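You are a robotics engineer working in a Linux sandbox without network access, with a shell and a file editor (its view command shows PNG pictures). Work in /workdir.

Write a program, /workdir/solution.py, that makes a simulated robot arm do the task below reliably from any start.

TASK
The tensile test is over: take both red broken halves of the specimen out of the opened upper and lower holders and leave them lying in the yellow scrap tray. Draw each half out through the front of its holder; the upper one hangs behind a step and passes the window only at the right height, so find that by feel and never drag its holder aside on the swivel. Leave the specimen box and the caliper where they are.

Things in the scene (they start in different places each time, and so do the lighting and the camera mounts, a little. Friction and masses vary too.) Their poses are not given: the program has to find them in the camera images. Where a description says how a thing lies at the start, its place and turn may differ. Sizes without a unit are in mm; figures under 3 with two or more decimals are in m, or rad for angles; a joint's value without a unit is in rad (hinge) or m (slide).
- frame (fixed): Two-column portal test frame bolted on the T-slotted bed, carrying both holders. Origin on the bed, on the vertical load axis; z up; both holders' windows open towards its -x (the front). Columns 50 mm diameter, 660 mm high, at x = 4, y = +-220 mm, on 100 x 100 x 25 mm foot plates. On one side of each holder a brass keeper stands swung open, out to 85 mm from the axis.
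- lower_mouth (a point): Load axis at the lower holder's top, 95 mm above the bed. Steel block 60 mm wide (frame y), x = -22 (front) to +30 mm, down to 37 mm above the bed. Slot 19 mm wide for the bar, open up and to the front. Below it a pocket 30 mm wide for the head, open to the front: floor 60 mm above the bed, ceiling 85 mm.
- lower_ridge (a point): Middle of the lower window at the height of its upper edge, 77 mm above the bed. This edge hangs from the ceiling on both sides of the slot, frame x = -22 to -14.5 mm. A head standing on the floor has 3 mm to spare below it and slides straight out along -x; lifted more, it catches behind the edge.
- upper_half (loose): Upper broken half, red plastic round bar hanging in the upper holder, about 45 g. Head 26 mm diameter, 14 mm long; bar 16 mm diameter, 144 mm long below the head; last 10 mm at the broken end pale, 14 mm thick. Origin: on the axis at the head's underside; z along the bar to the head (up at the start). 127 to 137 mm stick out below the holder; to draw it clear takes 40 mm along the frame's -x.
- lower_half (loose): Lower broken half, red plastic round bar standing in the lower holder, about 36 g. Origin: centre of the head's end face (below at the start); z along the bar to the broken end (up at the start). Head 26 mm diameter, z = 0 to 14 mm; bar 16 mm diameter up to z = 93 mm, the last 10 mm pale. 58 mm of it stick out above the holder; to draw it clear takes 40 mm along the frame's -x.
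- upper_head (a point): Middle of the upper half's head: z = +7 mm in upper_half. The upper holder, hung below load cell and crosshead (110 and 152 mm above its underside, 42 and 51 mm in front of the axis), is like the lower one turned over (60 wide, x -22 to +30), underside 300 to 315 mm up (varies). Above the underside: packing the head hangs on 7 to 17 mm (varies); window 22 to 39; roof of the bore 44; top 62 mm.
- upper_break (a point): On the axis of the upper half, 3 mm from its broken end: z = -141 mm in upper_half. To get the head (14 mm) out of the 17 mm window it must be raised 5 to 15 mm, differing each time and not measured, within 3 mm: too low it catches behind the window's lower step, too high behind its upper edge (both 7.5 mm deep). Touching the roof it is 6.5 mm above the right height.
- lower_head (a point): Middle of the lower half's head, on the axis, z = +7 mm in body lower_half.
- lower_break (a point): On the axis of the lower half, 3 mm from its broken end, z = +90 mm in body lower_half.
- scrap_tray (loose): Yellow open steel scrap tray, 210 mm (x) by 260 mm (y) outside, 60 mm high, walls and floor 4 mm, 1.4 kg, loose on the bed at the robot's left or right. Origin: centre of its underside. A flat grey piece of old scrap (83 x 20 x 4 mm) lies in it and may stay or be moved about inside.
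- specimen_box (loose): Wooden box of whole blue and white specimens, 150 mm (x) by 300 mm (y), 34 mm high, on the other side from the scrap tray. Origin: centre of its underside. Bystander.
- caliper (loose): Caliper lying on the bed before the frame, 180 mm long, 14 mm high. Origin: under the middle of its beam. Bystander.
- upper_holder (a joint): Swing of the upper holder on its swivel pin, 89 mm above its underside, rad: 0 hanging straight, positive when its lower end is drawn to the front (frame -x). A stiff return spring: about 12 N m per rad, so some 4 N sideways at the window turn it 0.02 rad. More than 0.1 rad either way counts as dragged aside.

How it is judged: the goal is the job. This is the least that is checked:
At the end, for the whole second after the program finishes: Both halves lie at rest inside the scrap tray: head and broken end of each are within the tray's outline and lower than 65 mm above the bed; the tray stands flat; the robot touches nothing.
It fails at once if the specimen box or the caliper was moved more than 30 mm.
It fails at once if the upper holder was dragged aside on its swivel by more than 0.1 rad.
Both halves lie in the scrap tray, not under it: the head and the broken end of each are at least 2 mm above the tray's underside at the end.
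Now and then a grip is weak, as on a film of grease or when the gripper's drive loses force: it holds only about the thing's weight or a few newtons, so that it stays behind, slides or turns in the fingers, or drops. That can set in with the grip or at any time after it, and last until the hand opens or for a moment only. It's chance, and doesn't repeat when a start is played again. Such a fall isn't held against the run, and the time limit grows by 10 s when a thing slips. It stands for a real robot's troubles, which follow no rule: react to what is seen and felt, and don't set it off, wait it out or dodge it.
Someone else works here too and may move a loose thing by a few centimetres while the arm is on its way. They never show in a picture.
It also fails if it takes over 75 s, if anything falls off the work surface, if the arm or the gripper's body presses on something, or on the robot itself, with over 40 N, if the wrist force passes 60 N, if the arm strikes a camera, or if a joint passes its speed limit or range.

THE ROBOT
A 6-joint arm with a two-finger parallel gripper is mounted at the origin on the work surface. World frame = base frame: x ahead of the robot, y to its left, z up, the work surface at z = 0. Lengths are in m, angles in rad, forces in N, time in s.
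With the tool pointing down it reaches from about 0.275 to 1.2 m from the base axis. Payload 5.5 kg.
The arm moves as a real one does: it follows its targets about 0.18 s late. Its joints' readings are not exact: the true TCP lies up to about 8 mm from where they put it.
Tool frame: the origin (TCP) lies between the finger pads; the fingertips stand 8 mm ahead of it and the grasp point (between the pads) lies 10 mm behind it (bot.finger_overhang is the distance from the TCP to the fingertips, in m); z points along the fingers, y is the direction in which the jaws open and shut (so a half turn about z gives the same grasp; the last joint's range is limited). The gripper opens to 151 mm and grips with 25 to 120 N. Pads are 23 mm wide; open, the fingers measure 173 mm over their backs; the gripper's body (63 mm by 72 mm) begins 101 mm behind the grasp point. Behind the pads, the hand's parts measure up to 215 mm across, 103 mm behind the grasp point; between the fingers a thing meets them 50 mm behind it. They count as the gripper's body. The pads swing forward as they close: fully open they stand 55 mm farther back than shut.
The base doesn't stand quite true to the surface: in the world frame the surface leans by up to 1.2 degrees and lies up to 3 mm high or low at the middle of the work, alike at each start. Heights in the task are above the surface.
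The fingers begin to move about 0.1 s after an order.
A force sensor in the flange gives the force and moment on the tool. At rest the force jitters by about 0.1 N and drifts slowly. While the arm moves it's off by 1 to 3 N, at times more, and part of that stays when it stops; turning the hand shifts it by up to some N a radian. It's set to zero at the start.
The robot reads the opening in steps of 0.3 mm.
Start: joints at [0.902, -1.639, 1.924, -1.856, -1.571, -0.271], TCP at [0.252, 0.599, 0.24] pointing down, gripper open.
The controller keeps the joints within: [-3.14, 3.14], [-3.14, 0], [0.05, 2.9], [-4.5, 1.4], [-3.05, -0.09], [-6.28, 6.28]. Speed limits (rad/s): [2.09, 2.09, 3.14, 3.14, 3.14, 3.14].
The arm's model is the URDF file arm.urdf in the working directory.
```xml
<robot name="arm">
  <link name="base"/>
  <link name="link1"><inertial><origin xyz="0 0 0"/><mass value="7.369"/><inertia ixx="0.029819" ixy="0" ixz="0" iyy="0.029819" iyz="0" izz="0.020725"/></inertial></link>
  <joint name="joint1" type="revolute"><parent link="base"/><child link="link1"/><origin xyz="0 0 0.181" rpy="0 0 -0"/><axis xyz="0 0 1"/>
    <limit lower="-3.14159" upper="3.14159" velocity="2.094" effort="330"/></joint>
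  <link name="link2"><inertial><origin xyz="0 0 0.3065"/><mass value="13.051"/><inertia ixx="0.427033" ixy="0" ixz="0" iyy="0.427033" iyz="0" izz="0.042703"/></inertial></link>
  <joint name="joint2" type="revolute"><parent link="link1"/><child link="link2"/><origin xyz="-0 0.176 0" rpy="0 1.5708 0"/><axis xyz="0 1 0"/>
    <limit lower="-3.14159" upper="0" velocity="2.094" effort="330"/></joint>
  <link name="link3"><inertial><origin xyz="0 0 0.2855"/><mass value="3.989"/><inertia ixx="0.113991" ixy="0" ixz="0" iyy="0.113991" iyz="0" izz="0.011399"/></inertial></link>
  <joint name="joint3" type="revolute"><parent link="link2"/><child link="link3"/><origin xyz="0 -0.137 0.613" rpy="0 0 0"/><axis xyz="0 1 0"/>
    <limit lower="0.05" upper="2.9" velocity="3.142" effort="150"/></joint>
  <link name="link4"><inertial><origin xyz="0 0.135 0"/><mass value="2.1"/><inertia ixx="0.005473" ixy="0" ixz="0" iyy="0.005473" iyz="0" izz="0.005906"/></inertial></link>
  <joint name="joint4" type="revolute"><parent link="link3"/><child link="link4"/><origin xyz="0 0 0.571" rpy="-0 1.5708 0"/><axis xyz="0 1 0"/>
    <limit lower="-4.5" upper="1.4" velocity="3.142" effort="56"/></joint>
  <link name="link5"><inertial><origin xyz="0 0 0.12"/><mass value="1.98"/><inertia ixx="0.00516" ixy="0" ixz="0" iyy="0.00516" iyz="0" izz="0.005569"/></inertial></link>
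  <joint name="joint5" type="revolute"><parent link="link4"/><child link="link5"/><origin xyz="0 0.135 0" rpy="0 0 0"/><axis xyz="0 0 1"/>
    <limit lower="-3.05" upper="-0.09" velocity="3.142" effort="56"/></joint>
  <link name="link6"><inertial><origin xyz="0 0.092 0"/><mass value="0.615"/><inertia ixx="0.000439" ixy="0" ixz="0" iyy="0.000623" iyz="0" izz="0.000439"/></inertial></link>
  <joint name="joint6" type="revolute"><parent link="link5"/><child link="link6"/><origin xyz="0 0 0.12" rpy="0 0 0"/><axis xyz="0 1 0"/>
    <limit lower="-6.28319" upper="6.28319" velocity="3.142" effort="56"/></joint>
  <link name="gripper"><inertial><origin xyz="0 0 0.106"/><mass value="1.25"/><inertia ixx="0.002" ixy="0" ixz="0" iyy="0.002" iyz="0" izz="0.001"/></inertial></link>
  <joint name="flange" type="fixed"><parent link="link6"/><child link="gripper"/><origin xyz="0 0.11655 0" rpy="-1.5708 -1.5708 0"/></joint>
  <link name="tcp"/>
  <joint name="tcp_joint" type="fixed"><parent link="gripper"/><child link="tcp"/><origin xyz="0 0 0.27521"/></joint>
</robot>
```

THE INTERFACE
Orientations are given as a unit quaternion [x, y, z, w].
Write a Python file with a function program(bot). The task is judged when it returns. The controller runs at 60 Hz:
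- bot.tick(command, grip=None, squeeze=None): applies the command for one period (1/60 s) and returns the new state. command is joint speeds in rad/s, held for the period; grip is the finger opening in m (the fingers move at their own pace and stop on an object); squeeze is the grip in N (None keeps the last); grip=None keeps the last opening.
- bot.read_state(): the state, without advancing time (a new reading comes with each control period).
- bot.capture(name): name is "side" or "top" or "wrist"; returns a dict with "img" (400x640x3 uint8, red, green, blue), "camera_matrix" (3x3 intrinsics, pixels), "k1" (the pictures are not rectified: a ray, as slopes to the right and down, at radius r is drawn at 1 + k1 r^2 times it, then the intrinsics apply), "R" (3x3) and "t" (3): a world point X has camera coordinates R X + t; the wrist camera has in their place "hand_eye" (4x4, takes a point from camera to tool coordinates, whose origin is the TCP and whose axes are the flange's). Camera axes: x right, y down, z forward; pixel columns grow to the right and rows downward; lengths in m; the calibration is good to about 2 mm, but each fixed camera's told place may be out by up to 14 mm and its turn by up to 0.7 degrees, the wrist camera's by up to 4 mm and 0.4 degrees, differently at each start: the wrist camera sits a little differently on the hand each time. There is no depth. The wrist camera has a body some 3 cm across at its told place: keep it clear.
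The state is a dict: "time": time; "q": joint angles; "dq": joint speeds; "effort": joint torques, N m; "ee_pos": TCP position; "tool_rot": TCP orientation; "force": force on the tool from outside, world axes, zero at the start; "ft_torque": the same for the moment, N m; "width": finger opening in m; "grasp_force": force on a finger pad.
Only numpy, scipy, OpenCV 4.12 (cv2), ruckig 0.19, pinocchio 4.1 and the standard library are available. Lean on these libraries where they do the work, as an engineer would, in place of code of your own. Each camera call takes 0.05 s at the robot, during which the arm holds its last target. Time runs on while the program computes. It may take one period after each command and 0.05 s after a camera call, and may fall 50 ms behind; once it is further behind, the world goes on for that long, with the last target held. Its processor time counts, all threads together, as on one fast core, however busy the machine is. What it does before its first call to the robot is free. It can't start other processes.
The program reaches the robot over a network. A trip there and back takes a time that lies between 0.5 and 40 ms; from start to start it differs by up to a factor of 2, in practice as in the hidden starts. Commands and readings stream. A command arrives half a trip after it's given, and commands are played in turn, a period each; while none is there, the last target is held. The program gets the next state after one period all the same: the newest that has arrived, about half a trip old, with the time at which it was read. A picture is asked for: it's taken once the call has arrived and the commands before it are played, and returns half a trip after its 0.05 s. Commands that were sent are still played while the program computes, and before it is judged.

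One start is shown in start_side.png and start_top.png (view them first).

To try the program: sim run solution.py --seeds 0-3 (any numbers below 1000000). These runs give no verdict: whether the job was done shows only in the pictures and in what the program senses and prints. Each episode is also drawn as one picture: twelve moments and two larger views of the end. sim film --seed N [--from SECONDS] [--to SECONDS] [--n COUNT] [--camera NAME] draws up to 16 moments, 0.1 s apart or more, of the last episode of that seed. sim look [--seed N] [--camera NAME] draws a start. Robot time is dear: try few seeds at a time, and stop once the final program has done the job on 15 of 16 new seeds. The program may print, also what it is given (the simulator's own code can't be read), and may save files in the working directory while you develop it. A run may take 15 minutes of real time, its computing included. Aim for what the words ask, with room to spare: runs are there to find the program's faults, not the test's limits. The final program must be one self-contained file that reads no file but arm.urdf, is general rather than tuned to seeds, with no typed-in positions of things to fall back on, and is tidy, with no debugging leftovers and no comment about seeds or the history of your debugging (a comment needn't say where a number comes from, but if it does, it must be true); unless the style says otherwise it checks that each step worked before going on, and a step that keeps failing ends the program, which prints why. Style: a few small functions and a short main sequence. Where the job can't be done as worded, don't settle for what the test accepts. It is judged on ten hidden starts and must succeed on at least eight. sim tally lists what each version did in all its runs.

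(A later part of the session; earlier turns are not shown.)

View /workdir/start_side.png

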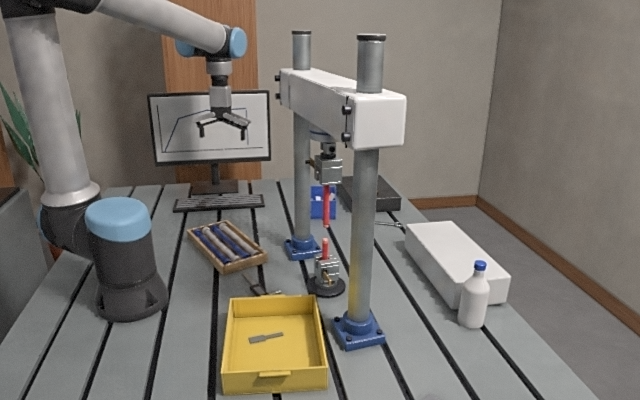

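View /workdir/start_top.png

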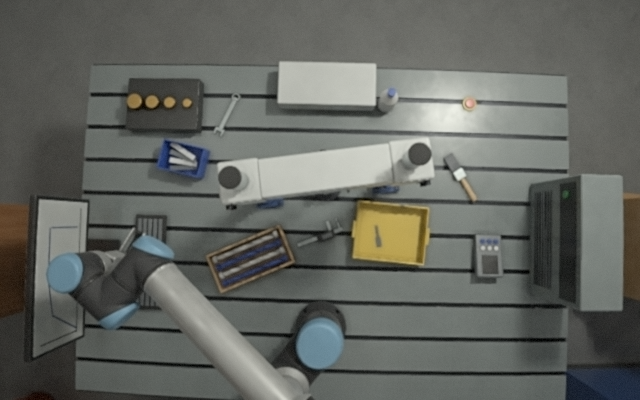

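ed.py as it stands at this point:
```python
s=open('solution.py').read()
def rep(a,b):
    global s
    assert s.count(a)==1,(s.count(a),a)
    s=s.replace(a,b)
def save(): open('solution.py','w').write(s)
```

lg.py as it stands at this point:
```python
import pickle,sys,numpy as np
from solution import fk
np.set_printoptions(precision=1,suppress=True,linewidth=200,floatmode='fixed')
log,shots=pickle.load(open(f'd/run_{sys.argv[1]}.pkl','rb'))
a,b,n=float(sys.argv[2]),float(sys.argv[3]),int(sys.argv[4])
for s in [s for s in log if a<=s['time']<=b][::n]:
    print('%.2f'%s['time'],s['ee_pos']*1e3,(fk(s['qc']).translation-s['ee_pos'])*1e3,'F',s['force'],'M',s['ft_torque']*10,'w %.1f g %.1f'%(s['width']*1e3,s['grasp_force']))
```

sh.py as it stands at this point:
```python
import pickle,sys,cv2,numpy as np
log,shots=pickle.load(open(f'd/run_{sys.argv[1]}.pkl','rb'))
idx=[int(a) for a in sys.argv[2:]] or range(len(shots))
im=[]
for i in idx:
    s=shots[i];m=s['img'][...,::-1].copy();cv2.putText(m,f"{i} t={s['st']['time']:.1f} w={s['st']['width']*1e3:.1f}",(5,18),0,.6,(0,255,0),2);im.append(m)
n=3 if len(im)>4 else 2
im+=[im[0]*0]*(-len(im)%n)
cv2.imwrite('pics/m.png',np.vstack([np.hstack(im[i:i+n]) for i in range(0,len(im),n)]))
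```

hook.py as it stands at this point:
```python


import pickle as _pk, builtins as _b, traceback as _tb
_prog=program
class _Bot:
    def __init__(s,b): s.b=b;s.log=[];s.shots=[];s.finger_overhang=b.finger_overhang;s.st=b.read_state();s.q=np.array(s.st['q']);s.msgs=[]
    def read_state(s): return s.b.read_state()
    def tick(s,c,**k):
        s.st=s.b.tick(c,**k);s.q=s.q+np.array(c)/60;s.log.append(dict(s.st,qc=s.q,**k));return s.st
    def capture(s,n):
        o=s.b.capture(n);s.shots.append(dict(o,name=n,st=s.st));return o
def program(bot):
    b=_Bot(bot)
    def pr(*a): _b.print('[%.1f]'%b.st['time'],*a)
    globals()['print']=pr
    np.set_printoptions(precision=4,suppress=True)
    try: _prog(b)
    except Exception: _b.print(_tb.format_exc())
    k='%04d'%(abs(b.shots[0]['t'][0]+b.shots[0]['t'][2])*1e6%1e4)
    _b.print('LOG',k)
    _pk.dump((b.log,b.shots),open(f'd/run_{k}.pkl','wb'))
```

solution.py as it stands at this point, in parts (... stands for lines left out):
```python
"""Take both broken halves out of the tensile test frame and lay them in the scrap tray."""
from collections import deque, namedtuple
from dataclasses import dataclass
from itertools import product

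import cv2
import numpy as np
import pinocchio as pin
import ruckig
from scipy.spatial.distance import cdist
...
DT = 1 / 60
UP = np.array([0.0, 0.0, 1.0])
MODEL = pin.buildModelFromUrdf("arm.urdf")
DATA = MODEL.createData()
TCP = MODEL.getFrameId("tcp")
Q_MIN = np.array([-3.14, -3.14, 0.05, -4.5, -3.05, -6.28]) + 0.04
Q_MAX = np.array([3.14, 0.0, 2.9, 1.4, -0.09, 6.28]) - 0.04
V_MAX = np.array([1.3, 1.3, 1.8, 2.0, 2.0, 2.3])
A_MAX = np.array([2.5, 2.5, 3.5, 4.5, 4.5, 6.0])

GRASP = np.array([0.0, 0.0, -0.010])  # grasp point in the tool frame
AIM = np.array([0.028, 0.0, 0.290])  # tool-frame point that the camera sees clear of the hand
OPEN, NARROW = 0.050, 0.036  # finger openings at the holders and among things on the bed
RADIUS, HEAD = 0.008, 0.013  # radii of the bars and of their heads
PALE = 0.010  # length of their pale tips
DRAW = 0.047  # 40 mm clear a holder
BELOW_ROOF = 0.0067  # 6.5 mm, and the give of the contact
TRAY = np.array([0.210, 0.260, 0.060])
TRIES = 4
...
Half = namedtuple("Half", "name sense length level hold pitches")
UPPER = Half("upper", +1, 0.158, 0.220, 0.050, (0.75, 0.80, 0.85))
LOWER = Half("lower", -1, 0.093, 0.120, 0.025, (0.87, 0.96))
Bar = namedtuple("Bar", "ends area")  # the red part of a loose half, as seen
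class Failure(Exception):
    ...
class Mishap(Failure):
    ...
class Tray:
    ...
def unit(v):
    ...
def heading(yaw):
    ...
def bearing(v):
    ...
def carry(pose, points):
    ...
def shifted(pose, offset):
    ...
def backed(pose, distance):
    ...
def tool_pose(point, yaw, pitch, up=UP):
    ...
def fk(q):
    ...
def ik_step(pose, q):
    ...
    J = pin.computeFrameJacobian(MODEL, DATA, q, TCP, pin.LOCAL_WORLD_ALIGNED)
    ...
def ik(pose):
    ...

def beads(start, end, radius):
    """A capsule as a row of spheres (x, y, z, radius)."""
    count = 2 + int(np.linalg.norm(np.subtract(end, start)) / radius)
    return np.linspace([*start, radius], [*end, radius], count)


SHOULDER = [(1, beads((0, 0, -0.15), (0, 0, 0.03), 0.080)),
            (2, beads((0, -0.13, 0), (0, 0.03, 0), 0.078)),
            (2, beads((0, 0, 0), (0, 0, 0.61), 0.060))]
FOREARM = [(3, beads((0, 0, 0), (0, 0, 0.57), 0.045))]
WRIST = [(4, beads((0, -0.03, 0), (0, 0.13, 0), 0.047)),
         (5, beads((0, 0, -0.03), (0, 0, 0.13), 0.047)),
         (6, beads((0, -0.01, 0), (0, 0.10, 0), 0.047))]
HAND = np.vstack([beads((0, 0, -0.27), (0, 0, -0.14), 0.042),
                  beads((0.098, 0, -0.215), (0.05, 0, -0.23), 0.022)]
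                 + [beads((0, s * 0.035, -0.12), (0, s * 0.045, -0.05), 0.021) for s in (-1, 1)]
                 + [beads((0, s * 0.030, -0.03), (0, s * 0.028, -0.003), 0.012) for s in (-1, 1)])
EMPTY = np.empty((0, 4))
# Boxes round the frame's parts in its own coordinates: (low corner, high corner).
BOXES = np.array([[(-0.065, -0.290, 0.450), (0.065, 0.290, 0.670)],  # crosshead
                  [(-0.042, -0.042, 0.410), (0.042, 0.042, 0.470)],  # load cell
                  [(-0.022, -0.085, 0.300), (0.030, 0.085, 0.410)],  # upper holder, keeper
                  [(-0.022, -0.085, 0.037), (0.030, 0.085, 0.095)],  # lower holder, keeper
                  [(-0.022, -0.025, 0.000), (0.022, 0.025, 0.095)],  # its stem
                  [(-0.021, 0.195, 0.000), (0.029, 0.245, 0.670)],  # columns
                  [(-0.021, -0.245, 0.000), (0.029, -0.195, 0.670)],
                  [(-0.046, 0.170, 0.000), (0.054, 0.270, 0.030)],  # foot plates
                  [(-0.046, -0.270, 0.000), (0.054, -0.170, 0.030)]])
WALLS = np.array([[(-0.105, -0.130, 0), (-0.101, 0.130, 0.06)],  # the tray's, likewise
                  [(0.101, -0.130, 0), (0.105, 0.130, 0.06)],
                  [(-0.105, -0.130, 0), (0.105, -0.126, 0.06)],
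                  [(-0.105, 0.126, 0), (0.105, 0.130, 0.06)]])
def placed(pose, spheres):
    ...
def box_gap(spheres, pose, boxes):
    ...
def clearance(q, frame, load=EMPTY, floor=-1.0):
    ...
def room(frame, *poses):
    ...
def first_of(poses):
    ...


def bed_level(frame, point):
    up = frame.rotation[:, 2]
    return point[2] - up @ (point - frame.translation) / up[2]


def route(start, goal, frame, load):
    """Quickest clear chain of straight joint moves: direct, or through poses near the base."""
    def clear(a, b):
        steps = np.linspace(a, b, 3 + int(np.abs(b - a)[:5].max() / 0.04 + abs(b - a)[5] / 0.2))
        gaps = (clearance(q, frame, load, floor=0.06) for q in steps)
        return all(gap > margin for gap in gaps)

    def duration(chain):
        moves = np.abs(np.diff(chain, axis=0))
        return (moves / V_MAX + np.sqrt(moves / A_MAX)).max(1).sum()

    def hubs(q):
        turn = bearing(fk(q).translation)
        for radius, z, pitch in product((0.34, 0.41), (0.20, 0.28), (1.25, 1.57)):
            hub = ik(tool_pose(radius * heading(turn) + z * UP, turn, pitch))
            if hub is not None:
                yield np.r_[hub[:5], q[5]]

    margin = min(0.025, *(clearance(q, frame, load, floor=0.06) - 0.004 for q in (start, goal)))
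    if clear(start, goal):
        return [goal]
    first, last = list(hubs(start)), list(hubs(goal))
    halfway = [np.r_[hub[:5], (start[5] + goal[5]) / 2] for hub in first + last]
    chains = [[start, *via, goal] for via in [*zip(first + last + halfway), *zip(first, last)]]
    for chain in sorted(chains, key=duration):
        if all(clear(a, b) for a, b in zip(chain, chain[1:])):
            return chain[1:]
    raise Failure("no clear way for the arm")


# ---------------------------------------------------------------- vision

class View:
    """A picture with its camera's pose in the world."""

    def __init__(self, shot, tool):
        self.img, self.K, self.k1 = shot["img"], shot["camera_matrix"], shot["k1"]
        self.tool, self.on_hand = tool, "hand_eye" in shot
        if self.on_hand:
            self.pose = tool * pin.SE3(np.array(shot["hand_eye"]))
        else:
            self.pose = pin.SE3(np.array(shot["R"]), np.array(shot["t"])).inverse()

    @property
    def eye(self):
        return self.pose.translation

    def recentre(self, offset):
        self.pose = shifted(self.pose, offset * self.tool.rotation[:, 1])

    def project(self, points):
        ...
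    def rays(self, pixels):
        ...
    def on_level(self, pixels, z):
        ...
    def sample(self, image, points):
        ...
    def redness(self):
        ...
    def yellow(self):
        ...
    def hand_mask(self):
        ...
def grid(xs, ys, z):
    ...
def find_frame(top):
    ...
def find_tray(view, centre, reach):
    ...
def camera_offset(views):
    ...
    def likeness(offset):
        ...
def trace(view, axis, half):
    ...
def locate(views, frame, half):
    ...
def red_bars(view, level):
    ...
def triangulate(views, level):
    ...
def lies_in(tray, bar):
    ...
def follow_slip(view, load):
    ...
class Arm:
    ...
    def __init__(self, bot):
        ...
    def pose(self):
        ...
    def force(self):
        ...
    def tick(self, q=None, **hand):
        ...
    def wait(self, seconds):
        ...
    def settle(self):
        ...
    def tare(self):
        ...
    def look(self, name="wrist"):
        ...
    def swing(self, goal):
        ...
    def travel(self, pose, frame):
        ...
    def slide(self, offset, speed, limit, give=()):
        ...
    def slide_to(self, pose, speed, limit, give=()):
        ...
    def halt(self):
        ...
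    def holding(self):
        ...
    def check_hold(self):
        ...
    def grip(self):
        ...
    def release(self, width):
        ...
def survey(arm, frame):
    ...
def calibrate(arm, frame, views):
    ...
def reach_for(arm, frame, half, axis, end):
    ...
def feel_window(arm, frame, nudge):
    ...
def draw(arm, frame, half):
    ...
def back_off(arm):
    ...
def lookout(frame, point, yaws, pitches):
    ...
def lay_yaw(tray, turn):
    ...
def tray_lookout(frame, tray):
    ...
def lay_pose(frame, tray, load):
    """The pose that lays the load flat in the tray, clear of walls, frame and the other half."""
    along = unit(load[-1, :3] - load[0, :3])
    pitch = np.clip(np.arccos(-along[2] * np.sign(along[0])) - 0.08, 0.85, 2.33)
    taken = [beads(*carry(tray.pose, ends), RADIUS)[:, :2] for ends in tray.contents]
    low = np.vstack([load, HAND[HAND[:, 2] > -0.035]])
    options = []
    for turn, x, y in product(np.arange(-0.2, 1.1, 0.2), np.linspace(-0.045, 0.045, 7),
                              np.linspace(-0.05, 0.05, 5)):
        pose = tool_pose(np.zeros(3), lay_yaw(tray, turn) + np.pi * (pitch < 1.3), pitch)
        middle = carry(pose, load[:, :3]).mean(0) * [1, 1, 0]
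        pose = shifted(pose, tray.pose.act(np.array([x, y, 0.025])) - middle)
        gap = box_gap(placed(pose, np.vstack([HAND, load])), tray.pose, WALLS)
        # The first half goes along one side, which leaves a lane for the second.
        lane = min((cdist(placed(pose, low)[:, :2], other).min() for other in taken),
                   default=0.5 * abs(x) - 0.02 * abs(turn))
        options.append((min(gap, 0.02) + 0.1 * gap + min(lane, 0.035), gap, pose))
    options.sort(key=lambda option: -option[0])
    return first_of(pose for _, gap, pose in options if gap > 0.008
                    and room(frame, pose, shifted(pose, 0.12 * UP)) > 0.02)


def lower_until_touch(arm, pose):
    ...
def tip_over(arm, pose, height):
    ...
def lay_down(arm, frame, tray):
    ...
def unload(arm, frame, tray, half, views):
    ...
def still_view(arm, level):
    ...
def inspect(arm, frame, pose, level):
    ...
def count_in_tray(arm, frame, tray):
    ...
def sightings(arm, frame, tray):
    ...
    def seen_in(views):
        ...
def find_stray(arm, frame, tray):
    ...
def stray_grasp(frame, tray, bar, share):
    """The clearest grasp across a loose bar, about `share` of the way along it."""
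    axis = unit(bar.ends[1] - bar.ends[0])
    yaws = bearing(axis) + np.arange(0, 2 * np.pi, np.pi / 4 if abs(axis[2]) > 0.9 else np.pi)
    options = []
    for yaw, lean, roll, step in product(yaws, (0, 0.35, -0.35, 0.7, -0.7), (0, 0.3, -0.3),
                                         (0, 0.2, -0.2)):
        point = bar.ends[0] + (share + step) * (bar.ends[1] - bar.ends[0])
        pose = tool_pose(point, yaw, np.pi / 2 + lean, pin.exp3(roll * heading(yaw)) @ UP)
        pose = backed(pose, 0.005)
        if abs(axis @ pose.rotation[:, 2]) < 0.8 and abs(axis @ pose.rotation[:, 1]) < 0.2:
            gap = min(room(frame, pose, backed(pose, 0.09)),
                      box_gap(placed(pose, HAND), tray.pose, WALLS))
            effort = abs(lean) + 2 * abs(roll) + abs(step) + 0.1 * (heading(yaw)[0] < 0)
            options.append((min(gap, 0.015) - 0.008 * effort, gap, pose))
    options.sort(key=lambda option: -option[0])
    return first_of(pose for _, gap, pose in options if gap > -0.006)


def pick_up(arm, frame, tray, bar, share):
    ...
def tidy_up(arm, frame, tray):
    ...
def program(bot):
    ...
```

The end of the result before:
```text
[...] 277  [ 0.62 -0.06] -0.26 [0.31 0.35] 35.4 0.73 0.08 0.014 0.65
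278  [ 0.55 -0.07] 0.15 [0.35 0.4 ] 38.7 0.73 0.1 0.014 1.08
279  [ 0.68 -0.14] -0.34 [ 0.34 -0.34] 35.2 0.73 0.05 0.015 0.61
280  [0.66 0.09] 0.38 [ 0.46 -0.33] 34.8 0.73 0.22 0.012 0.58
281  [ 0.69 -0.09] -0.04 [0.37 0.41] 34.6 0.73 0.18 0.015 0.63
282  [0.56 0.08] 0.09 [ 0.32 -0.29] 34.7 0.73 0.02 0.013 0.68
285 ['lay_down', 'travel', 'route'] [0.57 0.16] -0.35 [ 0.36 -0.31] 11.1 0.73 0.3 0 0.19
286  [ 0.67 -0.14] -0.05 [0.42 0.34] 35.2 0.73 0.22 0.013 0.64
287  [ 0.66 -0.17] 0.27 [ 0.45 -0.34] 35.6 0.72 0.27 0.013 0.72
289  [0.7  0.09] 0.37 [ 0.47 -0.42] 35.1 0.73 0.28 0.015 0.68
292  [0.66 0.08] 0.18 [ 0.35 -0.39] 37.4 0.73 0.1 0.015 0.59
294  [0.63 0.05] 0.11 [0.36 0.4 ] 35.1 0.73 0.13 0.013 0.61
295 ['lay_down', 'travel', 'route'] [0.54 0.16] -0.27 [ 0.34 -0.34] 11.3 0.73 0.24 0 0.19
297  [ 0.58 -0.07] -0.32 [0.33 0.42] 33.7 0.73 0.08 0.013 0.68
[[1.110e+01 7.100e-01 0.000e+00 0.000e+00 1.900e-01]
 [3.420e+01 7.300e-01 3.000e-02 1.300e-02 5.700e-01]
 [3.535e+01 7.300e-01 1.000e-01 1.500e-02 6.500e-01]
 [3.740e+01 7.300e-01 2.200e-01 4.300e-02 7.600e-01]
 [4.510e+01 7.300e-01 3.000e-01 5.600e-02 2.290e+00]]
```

```bash
cd /workdir; python3 - <<'E'
import ed
from ed import rep,save
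rep("0.050, 0.036  #","0.050, 0.032  #")
a=ed.s.index('HAND = np.vstack');b=ed.s.index('EMPTY =')
ed.s=ed.s[:a]+'HAND, SLIM_HAND = hand_beads(OPEN), hand_beads(NARROW)\n'+ed.s[b:]
rep('''SHOULDER = [''','''def hand_beads(opening):
    """Body, camera, links and fingers of the hand, in the tool frame."""
    parts = [beads((0, 0, -0.27), (0, 0, -0.14), 0.042),
             beads((0.098, 0, -0.215), (0.05, 0, -0.23), 0.022)]
    for side in (-1, 1):
        link, finger = side * (opening / 2 + 0.013), side * (opening / 2 + 0.003)
        parts += [beads((0, side * 0.028, -0.12), (0, link, -0.045), 0.021),
                  beads((0, finger, -0.03), (0, finger, -0.003), 0.012)]
    return np.vstack(parts)


SHOULDER = [''')
rep("HAND[HAND[:, 2] > -0.035]","SLIM_HAND[SLIM_HAND[:, 2] > -0.035]")
rep("np.vstack([HAND, load])), tray.pose","np.vstack([SLIM_HAND, load])), tray.pose")
rep("placed(pose, HAND), tray.pose","placed(pose, SLIM_HAND), tray.pose")
a=ed.s.index('def route(');b=ed.s.index('# ---------------------------------------------------------------- vision')
ed.s=ed.s[:a]+'''def hubs(q):
    """Joint angles of some upright poses near the base, in about the direction of `q`."""
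    for aside, radius, z, pitch in product((0, -0.4, 0.4), (0.33, 0.41), (0.20, 0.28), (1.25, 1.57)):
        yaw = bearing(fk(q).translation) + aside
        hub = ik(tool_pose(radius * heading(yaw) + z * UP, yaw, pitch))
        if hub is not None:
            yield (*hub[:5], q[5])


def route(start, goal, frame, load):
    """Quickest clear chain of straight joint moves: direct, or through one or two hubs."""
    @cache
    def clear(a, b):
        count = 3 + int(np.abs(np.subtract(a, b) / ([0.04] * 5 + [0.15])).max())
        steps = np.linspace(a, b, count)[np.argsort(np.arange(count) % 5, kind="stable")]
        return all(clearance(q, frame, load, floor=0.06) > margin for q in steps)

    margin = min(0.025, *(clearance(q, frame, load, floor=0.06) - 0.004 for q in (start, goal)))
    first, last = tuple(start), tuple(goal)
    if clear(first, last):
        return [goal]
    outs, ins = list(hubs(start)), list(hubs(goal))
    halfway = [(*hub[:5], (start[5] + goal[5]) / 2) for hub in outs + ins]
    for vias in (zip(outs + ins + halfway), product(outs, ins)):
        chains = np.array([(first, *via, last) for via in vias])
        moves = np.abs(np.diff(chains, axis=1))
        for chain in chains[(moves / V_MAX + np.sqrt(moves / A_MAX)).max(2).sum(1).argsort()]:
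            legs = list(pairwise(map(tuple, chain)))
            if all(clear(*leg) for leg in [legs[0], *legs[::-1]]):
                return chain[1:]
    raise Failure("no clear way for the arm")


'''+ed.s[b:]
rep("from itertools import product","from functools import cache\nfrom itertools import pairwise, product")
save()
E
OMP_NUM_THREADS=1 OPENBLAS_NUM_THREADS=1 python3 plan.py | tail -40
```

```text
295 ['reach_for', 'travel', 'route'] [0.54 0.16] -0.27 [ 0.34 -0.34] 21.6 0.73 0.06 0 1.47
[[2.160e+01 7.200e-01 0.000e+00 0.000e+00 4.400e-01]
 [3.399e+01 7.300e-01 4.000e-02 5.100e-02 5.400e-01]
 [3.500e+01 7.300e-01 1.200e-01 5.600e-02 6.300e-01]
 [3.720e+01 7.300e-01 2.200e-01 5.800e-02 7.800e-01]
 [4.550e+01 7.300e-01 2.900e-01 6.600e-02 2.360e+00]]
```

```bash
cd /workdir; python3 - <<'E'
import ed
from ed import rep,save
rep("def route(start, goal, frame, load):","def route(start, goal, frame, load, wanted=0.025):")
rep("margin = min(0.025, *","margin = min(wanted, *")
rep('''    raise Failure("no clear way''','''    if margin > 0.010:
        return route(start, goal, frame, load, 0.010)
    raise Failure("no clear way''')
save()
h=open('hook.py').read()
h=h.replace("""    def tick(s,c,**k):
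""","""    def tick(s,c,**k):
        f=_F
        if f.get('t0') is not None and s.st['time']>=f['t0']:
            if (k.get('grip') or 0)>0.02 or s.st['time']>f['t0']+f['dur']:
                f['t0']=None
                if k.get('grip') is None: k['grip']=0.0
            else: k['grip']=f['w']
""").replace("_prog=program","_prog=program\n_F=FAULT").replace("    try: _prog(b)","""    if _F:
        fn=globals()[_F['after']];n=[0]
        def wrap(*a):
            r=fn(*a);n[0]+=1
            if n[0]==_F['n']:_F['t0']=b.st['time']+_F['delay']
            return r
        globals()[_F['after']]=wrap
    try: _prog(b)""")
open('hook.py','w').write(h)
E
cat > go.sh <<'E'
(cat solution.py; echo "FAULT=dict($2)"; cat hook.py) > dev.py; sim run dev.py --seeds $1 | grep -v -e 'tray fit' -e printed
E
OMP_NUM_THREADS=1 OPENBLAS_NUM_THREADS=1 python3 plan.py | tail -6
sh go.sh 5 "after='draw',n=1,delay=0,dur=.5,w=.03"; sh go.sh 6 "after='draw',n=2,delay=.7,dur=.4,w=.022"; sh go.sh 7 "after='draw',n=1,delay=0,dur=99,w=.0159"
```

```text
[[3.330e+01 7.200e-01 0.000e+00 4.700e-02 4.000e-01]
 [3.400e+01 7.300e-01 4.000e-02 5.100e-02 4.400e-01]
 [3.505e+01 7.300e-01 1.200e-01 5.600e-02 5.500e-01]
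 [3.721e+01 7.300e-01 2.200e-01 5.800e-02 7.700e-01]
 [4.550e+01 7.300e-01 2.900e-01 6.600e-02 2.920e+00]]
seed 5: stopped at 75.00 s: out of time (75.0 s, 0.26 s of it while the program computed)
  peaks (forces smoothed over 0.04 s; joint_speed as a share of its limit): {'wrist_N': 55.38, 'joint_speed': 0.73}
    [0.1] frame [0.62   0.1577 0.    ] 0.08314123188844125 tray [ 0.4913 -0.3321  0.    ]
    [4.0] offset -0.0010000000000000122 0.7443841985675624
    [4.0] up [-0.031  -0.0001  0.9995] [0.6355 0.1582 0.1178] 0.15619577065881612
    [5.6] fix [-0.0502  0.3524  0.6691] pitch 0.7190679299081056 7.644830710207273e-05
    [10.2] roof [0.6388 0.1591 0.2421] [ 1.3733  0.2509 -4.2694]
    [13.9] slid 0.001999999999999953
    [15.9] Trouble with the upper half: it slipped out of the fingers.
    [21.0] To be picked up later: the upper half is not in its holder.
    [22.4] fix [-0.0016 -0.1935  0.5708] pitch 0.8390672016043939 7.644830710207273e-05
    [30.5] tray [ 0.5033 -0.3441 -0.0014] [-0.03   -0.014   0.0177]
    [34.8] touch 0.010878519534504048 [-1.3962  4.3986  9.7175]
    [39.5] bars [([[-0.029, 0.016, 0.018], [-0.026, -0.07, 0.03]], 1550)]
    [39.8] sighting [0.4788 0.1138 0.0153]
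    [43.3] stray Bar(ends=array([[0.4138, 0.0864, 0.0088],
           [0.5601, 0.1406, 0.0068]]), area=np.float64(0.0031295588249669218))
    [47.4] pick at [ 0.0003 -0.0003  0.009 ]
    [48.3] Trouble with a fallen half: it did not come up with the hand.
    [53.3] bars [([[-0.029, 0.02, 0.019], [-0.026, -0.066, 0.031]], 1508)]
    [53.6] sighting [0.4797 0.1112 0.0153]
    [57.0] stray Bar(ends=array([[0.4145, 0.0841, 0.0091],
           [0.561 , 0.1375, 0.0072]]), area=np.float64(0.0031351467992748096))
    [61.2] pick at [ 0.0003 -0.0003  0.0085]
    [62.1] Trouble with a fallen half: it did not come up with the hand.
    [67.1] bars [([[-0.03, 0.019, 0.021], [-0.022, -0.068, 0.029]], 1521)]
    [67.4] sighting [0.4808 0.1093 0.0153]
    [70.8] stray Bar(ends=array([[0.4156, 0.082 , 0.0092],
           [0.5628, 0.1353, 0.0064]]), area=np.float64(0.0031282038590724984))
seed 5 drawn, picture: /workdir/pics/film_21_5.png
1 run
seed 6: stopped at 75.00 s: out of time (75.0 s, 0.33 s of it while the program computed)
  peaks (forces smoothed over 0.04 s; joint_speed as a share of its limit): {'wrist_N': 44.16, 'joint_speed': 0.73}
    [0.1] frame [ 0.6245 -0.1414  0.    ] -0.1562501358779842 tray [ 0.3168 -0.3506  0.    ]
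    [4.1] offset -0.0012000000000000118 0.7595424532270828
    [4.1] up [-0.0335  0.0228  0.9992] [ 0.6369 -0.1464  0.127 ] 0.1652478390836774
    [5.7] fix [-0.0427 -0.515  -1.0168] pitch 0.7131951802267696 0.0006350170862505777
    [11.3] roof [ 0.6396 -0.145   0.253 ] [ 0.8478 -0.2729 -4.7687]
    [15.0] slid 0.00199999999999996
    [16.9] slid 0.00199999999999996
    [16.9] tray [ 0.3208 -0.351   0.0061] [-0.0267 -0.0315  0.0172]
    [21.9] touch 0.001961203988477482 [-1.0317  5.6472  9.5496]
    [25.7] fix [ 0.0357  0.1056 -0.5173] pitch 0.8331598516680506 0.0006350170862505777
    [33.3] Trouble with the lower half: it slipped out of the fingers.
    [38.4] To be picked up later: the lower half is not in its holder.
    [42.6] bars [([[-0.037, 0.085, 0.015], [-0.019, -0.069, 0.015]], 2551)]
    [42.9] sighting [ 0.4232 -0.0737  0.0243]
    [46.3] stray Bar(ends=array([[ 0.3828, -0.088 ,  0.0142],
           [ 0.4655, -0.0576,  0.0108]]), area=np.float64(0.0017533289487692693))
    [50.4] pick at [ 0.0006 -0.0005  0.0096]
    [51.3] Trouble with a fallen half: it did not come up with the hand.
    [56.3] bars [([[-0.037, 0.085, 0.015], [-0.019, -0.069, 0.015]], 2541)]
    [56.6] sighting [ 0.4236 -0.0783  0.0243]
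    [60.0] stray Bar(ends=array([[ 0.3863, -0.0949,  0.0129],
           [ 0.4675, -0.0604,  0.0108]]), area=np.float64(0.0017218230769996564))
    [64.4] pick at [ 0.0002 -0.0002  0.015 ]
    [68.1] tray [ 0.3204 -0.355   0.0061] [ 0.0292 -0.0082  0.0151]
    [72.6] touch 0.011046848303329831 [0.5712 1.0437 7.1699]
seed 6 drawn, picture: /workdir/pics/film_22_6.png
1 run
seed 7: ran (44.09 s, 0.26 s of it while the program computed)
  peaks (forces smoothed over 0.04 s; joint_speed as a share of its limit): {'wrist_N': 16.94, 'joint_speed': 0.73}
    [0.1] frame [ 0.677  -0.1042  0.    ] -0.08145204430587083 tray [0.4142 0.2953 0.    ]
    [4.1] offset 0.0009999999999999835 0.7702732844498622
    [4.1] up [-0.0241  0.0127  0.9996] [ 0.6902 -0.1084  0.1273] 0.16547392007301637
    [5.7] fix [-0.0167 -0.4697 -0.8531] pitch 0.7249246355268117 0.0002690378198226817
    [11.4] roof [ 0.6945 -0.1079  0.2471] [ 0.9805 -1.2459 -3.9687]
    [15.2] slid 0.004999999999999949
    [17.0] slid 0.004999999999999949
    [17.0] tray [0.423  0.3024 0.0006] [0.0267 0.0315 0.0172]
    [21.7] touch 0.005038885472021769 [-1.1437  0.0157  7.6189]
    [25.2] fix [-0.0424 -0.7105 -0.6053] pitch 0.844910702398068 0.0002690378198226817
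    [33.3] tray [0.4234 0.3064 0.0006] [-0.0288  0.0141  0.0177]
    [38.1] touch 0.00044568574073899914 [-1.7515  0.4197  6.9886]
    [42.7] bars [([[-0.029, -0.011, 0.009], [-0.036, 0.074, 0.017]], 1554), ([[0.039, -0.082, 0.019], [0.027, 0.07, 0.015]], 2524)]
    [42.7] Both halves lie in the scrap tray.
    LOG 2364
seed 7 drawn, picture: /workdir/pics/film_23_7.png
1 run
```

```bash
cd /workdir; sim film --seed 5 --from 46.5 --to 49.5 --n 12 --camera wrist; sed -i "s/    except Exception: _b.print(_tb.format_exc())/    except BaseException: _b.print(_tb.format_exc()[-600:])/; s/        f=_F$/        f=_F\n        if s.st['time']>_F.get('stop',83): raise RuntimeError('dev stop')/" hook.py;  sh go.sh 5 "after='draw',n=1,delay=0,dur=.5,w=.03,stop=50" | tail -3
```

```text
picture: /workdir/pics/part_0_5.png
    LOG 7673
seed 5 drawn, picture: /workdir/pics/film_24_5.png
1 run
```

```bash
cd /workdir; python3 lg.py 7673 46.6 48.8 3; python3 lg.py 7673 34 35.2 3; python3 sh.py 7673
```

View /workdir/pics/part_0_5.png

```text
46.60 [479.6 219.6  47.6] [ 0.0  0.0 -4.1] F [-1.1 -3.1  0.2] M [-2.3  0.7 -0.7] w 31.8 g 0.0
46.65 [479.6 219.6  46.5] [-0.0  0.0 -4.0] F [-2.0 -3.4  0.1] M [-2.5  0.9 -0.6] w 31.8 g 0.0
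46.70 [479.6 219.6  45.4] [-0.0  0.0 -3.9] F [-1.6 -3.6  0.3] M [-2.4  0.7 -0.7] w 31.8 g 0.0
46.75 [479.6 219.6  44.3] [ 0.0 -0.0 -3.7] F [-1.3 -3.0 -0.2] M [-2.3  0.6 -0.5] w 31.8 g 0.0
46.80 [479.5 219.6  43.2] [ 0.0  0.0 -3.6] F [-1.3 -3.0  0.5] M [-2.4  0.6 -0.5] w 31.8 g 0.0
46.85 [479.6 219.6  42.3] [-0.0  0.0 -3.5] F [-1.3 -3.0  0.6] M [-2.5  0.6 -0.5] w 31.8 g 0.0
46.90 [479.6 219.6  41.3] [ 0.0  0.0 -3.4] F [-0.7 -3.0  0.7] M [-2.2  0.3 -0.4] w 31.8 g 0.0
46.95 [479.7 219.6  40.5] [-0.1 -0.0  0.2] F [-9.3 -2.7 25.8] M [-6.3 38.8 -1.6] w 32.2 g 12.7
47.00 [480.4 219.8  40.3] [-0.6 -0.1  0.1] F [-10.1  -1.4  35.8] M [-1.1 42.2 -2.0] w 32.2 g 17.7
47.05 [480.8 219.9  40.5] [-0.9 -0.2 -0.2] F [-6.3 -1.4 20.8] M [ 2.7 22.7 -1.5] w 32.2 g 10.2
47.10 [480.7 219.9  40.7] [-0.9 -0.2 -0.3] F [-1.5 -0.7  9.6] M [ 6.6  0.6 -0.9] w 32.2 g 4.6
47.15 [480.7 219.6  40.8] [-0.8  0.1 -0.5] F [-7.3 -9.3 25.4] M [-28.3  26.9   0.0] w 28.3 g 12.7
47.20 [481.2 219.4  41.4] [-1.3  0.2 -1.0] F [-6.3 -9.5 26.7] M [-30.0  22.5   0.4] w 22.4 g 13.4
47.25 [481.4 219.5  41.6] [-1.6  0.2 -1.2] F [-5.6 -8.5 23.7] M [-26.9  18.7   0.5] w 19.5 g 12.0
47.30 [481.5 219.4  41.7] [-1.6  0.3 -1.3] F [-5.2 -8.2 25.4] M [-27.3  18.7   0.7] w 18.2 g 12.7
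47.35 [481.5 219.4  41.8] [-1.7  0.3 -1.4] F [-5.0 -8.4 25.7] M [-27.1  18.0   0.7] w 16.6 g 13.3
47.40 [481.6 219.4  41.9] [-1.7  0.3 -1.5] F [-6.5 -8.2 28.8] M [-27.1  24.4   0.6] w 15.3 g 21.7
47.45 [481.7 219.4  42.0] [-1.8  0.3 -1.6] F [-7.4 -8.0 32.2] M [-25.8  28.5   0.5] w 14.0 g 35.8
47.50 [481.7 219.5  42.1] [-1.9  0.2 -1.7] F [-7.2 -7.2 32.3] M [-22.9  27.2   0.0] w 13.3 g 45.5
47.55 [481.8 219.5  42.1] [-1.9  0.2 -1.8] F [-7.5 -7.3 33.3] M [-23.1  29.3   0.1] w 12.7 g 51.3
47.60 [481.8 219.5  42.2] [-2.0  0.1 -1.8] F [-8.1 -6.8 34.6] M [-22.2  30.9  -0.1] w 12.3 g 57.3
47.65 [482.1 219.7  42.3] [-2.2 -0.1 -1.9] F [-1.9 -3.1 26.1] M [-6.3  5.9 -0.6] w 12.0 g 55.7
47.70 [482.1 219.8  42.2] [-2.2 -0.1 -1.9] F [ 0.4 -2.2 16.7] M [-2.4 -3.1 -0.6] w 13.0 g 42.2
47.75 [481.9 219.8  42.1] [-2.0 -0.1 -1.7] F [-0.3 -2.5 20.4] M [-2.7 -0.6 -0.5] w 14.3 g 30.1
47.80 [481.9 219.8  42.0] [-2.0 -0.2 -1.7] F [-0.5 -2.7 21.3] M [-3.1 -0.3 -0.5] w 14.6 g 28.5
47.85 [481.9 219.8  42.0] [-2.0 -0.2 -1.6] F [-0.5 -2.4 21.2] M [-2.9 -0.2 -0.5] w 14.6 g 27.7
47.90 [481.8 219.8  42.0] [-2.0 -0.2 -0.9] F [-0.4 -2.5 21.2] M [-2.9 -0.2 -0.5] w 14.6 g 27.4
47.95 [481.9 219.8  42.0] [-2.0 -0.2  0.7] F [-0.1 -2.5 20.4] M [-2.6 -0.5 -0.4] w 14.6 g 27.0
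48.00 [481.7 219.8  42.1] [-1.8 -0.1  3.3] F [-0.5 -2.3 14.9] M [-2.2 -0.4 -0.6] w 14.6 g 23.8
48.05 [481.0 219.7  42.3] [-1.2 -0.1  6.7] F [-0.5 -2.8  3.4] M [-2.0 -1.1 -0.5] w 14.6 g 17.1
48.10 [480.2 219.7  43.0] [-0.4 -0.0 10.7] F [-1.0 -2.9 -1.3] M [-2.3  1.1 -0.4] w 14.6 g 15.0
48.15 [479.7 219.6  44.9] [ 0.0  0.0 13.8] F [-1.4 -2.7 -1.8] M [-1.8  0.8 -0.5] w 14.6 g 15.0
48.20 [479.6 219.6  47.8] [ 0.1  0.0 15.9] F [-1.4 -3.3 -1.3] M [-1.8  0.7 -0.4] w 14.0 g 21.9
48.25 [479.6 219.6  51.6] [ 0.1  0.0 17.1] F [-1.7 -3.1 -1.2] M [-1.9  0.7 -0.7] w 13.3 g 26.5
48.30 [479.7 219.6  55.9] [ 0.1  0.0 17.8] F [-1.2 -3.5 -0.1] M [-2.4  0.9 -0.8] w 13.3 g 27.2
48.35 [479.7 219.6  60.5] [-0.0  0.0 18.2] F [-1.4 -3.7 -0.5] M [-2.4  0.7 -0.6] w 13.3 g 27.3
48.40 [479.7 219.6  65.3] [-0.1 -0.0 18.4] F [-1.4 -3.5 -1.4] M [-2.1  0.6 -0.4] w 13.3 g 27.3
48.45 [479.7 219.6  70.2] [-0.1 -0.0 18.5] F [-1.6 -3.1 -1.1] M [-2.0  0.7 -0.5] w 13.3 g 27.3
48.50 [479.7 219.6  75.2] [-0.1  0.0 18.5] F [-2.4 -3.7 -1.1] M [-2.3  1.0 -0.8] w 13.3 g 27.3
48.55 [479.7 219.6  80.1] [-0.1  0.0 18.6] F [-2.4 -3.4 -0.8] M [-1.7  1.2 -0.8] w 13.3 g 27.3
48.60 [479.7 219.6  85.1] [-0.1  0.0 18.3] F [-1.6 -2.7 -0.4] M [-1.8  0.9 -0.6] w 13.3 g 27.3
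48.65 [479.7 219.6  90.1] [-0.2  0.0 17.1] F [-1.3 -3.1 -0.4] M [-1.9  0.7 -0.5] w 13.3 g 27.3
48.70 [479.7 219.6  95.0] [-0.1 -0.0 14.9] F [-1.2 -3.5 -0.2] M [-2.3  1.0 -0.7] w 13.3 g 27.3
48.75 [479.7 219.6  99.6] [-0.2 -0.0 11.9] F [-1.5 -3.2 -0.8] M [-2.0  0.8 -0.7] w 13.3 g 27.3
48.80 [479.8 219.6 103.5] [-0.2 -0.0  8.3] F [-1.2 -3.4 -0.6] M [-2.1  0.7 -0.6] w 13.3 g 27.3
34.00 [ 473.3 -358.1   44.0] [ 0.0 -0.0 -4.5] F [ 2.8 -0.4  0.7] M [22.3 -2.1  0.9] w 13.3 g 54.7
34.05 [ 473.3 -358.1   42.8] [ 0.0 -0.0 -4.3] F [ 2.7 -0.4  0.8] M [22.6 -1.7  0.7] w 13.3 g 54.7
34.10 [ 473.3 -358.1   41.5] [ 0.0 -0.0 -4.2] F [ 2.9  0.5 -0.1] M [22.9 -2.0  0.9] w 13.3 g 54.7
34.15 [ 473.3 -358.1   40.4] [ 0.0 -0.0 -4.0] F [ 3.3 -0.3  0.1] M [22.5 -2.1  0.9] w 13.3 g 54.7
34.20 [ 473.3 -358.1   39.2] [ 0.0 -0.0 -3.9] F [ 3.4 -0.4  0.6] M [22.3 -2.3  0.9] w 13.3 g 54.7
34.25 [ 473.3 -358.1   38.1] [ 0.0 -0.0 -3.7] F [ 3.4 -0.2  0.2] M [22.7 -2.0  0.9] w 13.3 g 54.7
34.30 [ 473.3 -358.1   37.1] [ 0.0 -0.0 -3.6] F [ 3.0 -0.4 -0.1] M [22.4 -2.0  0.8] w 13.3 g 54.7
34.35 [ 473.3 -358.1   36.1] [ 0.0 -0.0 -3.6] F [ 3.1 -0.3 -0.0] M [22.5 -1.9  0.9] w 13.3 g 54.7
34.40 [ 473.3 -358.1   35.1] [ 0.0 -0.0 -3.5] F [ 2.7 -0.5 -0.5] M [22.5 -1.7  0.7] w 13.3 g 54.7
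34.45 [ 473.3 -358.1   34.1] [ 0.0 -0.0 -3.4] F [ 2.8 -0.7 -0.4] M [22.5 -1.6  0.8] w 13.3 g 54.7
34.50 [ 473.3 -358.1   33.2] [ 0.0 -0.0 -3.4] F [ 2.9 -0.4 -0.2] M [22.4 -1.9  0.7] w 13.3 g 54.7
34.55 [ 473.3 -358.1   32.2] [ 0.0 -0.0 -3.3] F [ 2.9 -0.3  0.2] M [22.5 -1.9  0.8] w 13.3 g 54.7
34.60 [ 473.3 -358.1   31.3] [ 0.0 -0.0 -3.2] F [ 2.7 -0.3 -0.1] M [22.5 -1.6  0.7] w 13.3 g 54.7
34.65 [ 473.3 -358.1   30.4] [ 0.0 -0.0 -3.1] F [ 2.7 -0.4 -0.2] M [22.8 -1.6  0.8] w 13.3 g 54.7
34.70 [ 473.3 -358.1   29.5] [ 0.0 -0.0 -3.1] F [ 2.5 -0.2 -0.3] M [22.6 -1.5  0.7] w 13.3 g 54.7
34.75 [ 473.3 -358.1   28.7] [ 0.0 -0.0 -3.0] F [ 2.5 -0.4 -0.2] M [22.7 -1.4  0.8] w 13.3 g 54.7
34.80 [ 473.3 -358.1   27.8] [ 0.0 -0.0 -3.0] F [ 3.2 -0.4  0.7] M [20.6 -1.8  0.8] w 13.3 g 55.2
34.85 [ 473.4 -358.2   27.2] [-0.1  0.1  0.1] F [ 1.1  5.8 11.8] M [10.2  3.4 -4.2] w 13.3 g 62.7
34.90 [ 473.5 -358.5   27.0] [-0.2  0.4  0.5] F [-0.2  6.5 19.0] M [-8.4  6.1 -6.9] w 13.3 g 67.1
34.95 [ 473.6 -358.7   27.1] [-0.3  0.5  0.8] F [ 0.3  4.3 13.9] M [-0.7  5.2 -5.7] w 13.3 g 64.2
35.00 [ 473.5 -358.6   27.3] [-0.2  0.4  1.0] F [1.6 0.1 6.7] M [ 5.6  1.4 -2.4] w 13.3 g 59.2
35.05 [ 473.5 -358.4   27.6] [-0.2  0.3  0.8] F [ 2.7 -1.4  2.5] M [13.2 -1.7  0.7] w 13.3 g 55.9
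35.10 [ 473.4 -358.3   27.8] [-0.1  0.2  0.6] F [ 2.6 -1.2  0.6] M [17.9 -2.1  1.0] w 13.3 g 54.9
35.15 [ 473.4 -358.2   28.0] [-0.1  0.1  0.4] F [ 2.9 -0.4  0.0] M [21.5 -2.1  1.2] w 13.3 g 54.6
35.20 [ 473.3 -358.2   28.1] [-0.0  0.0  0.2] F [ 2.8 -0.5 -0.5] M [22.5 -1.7  0.7] w 13.3 g 54.6
```

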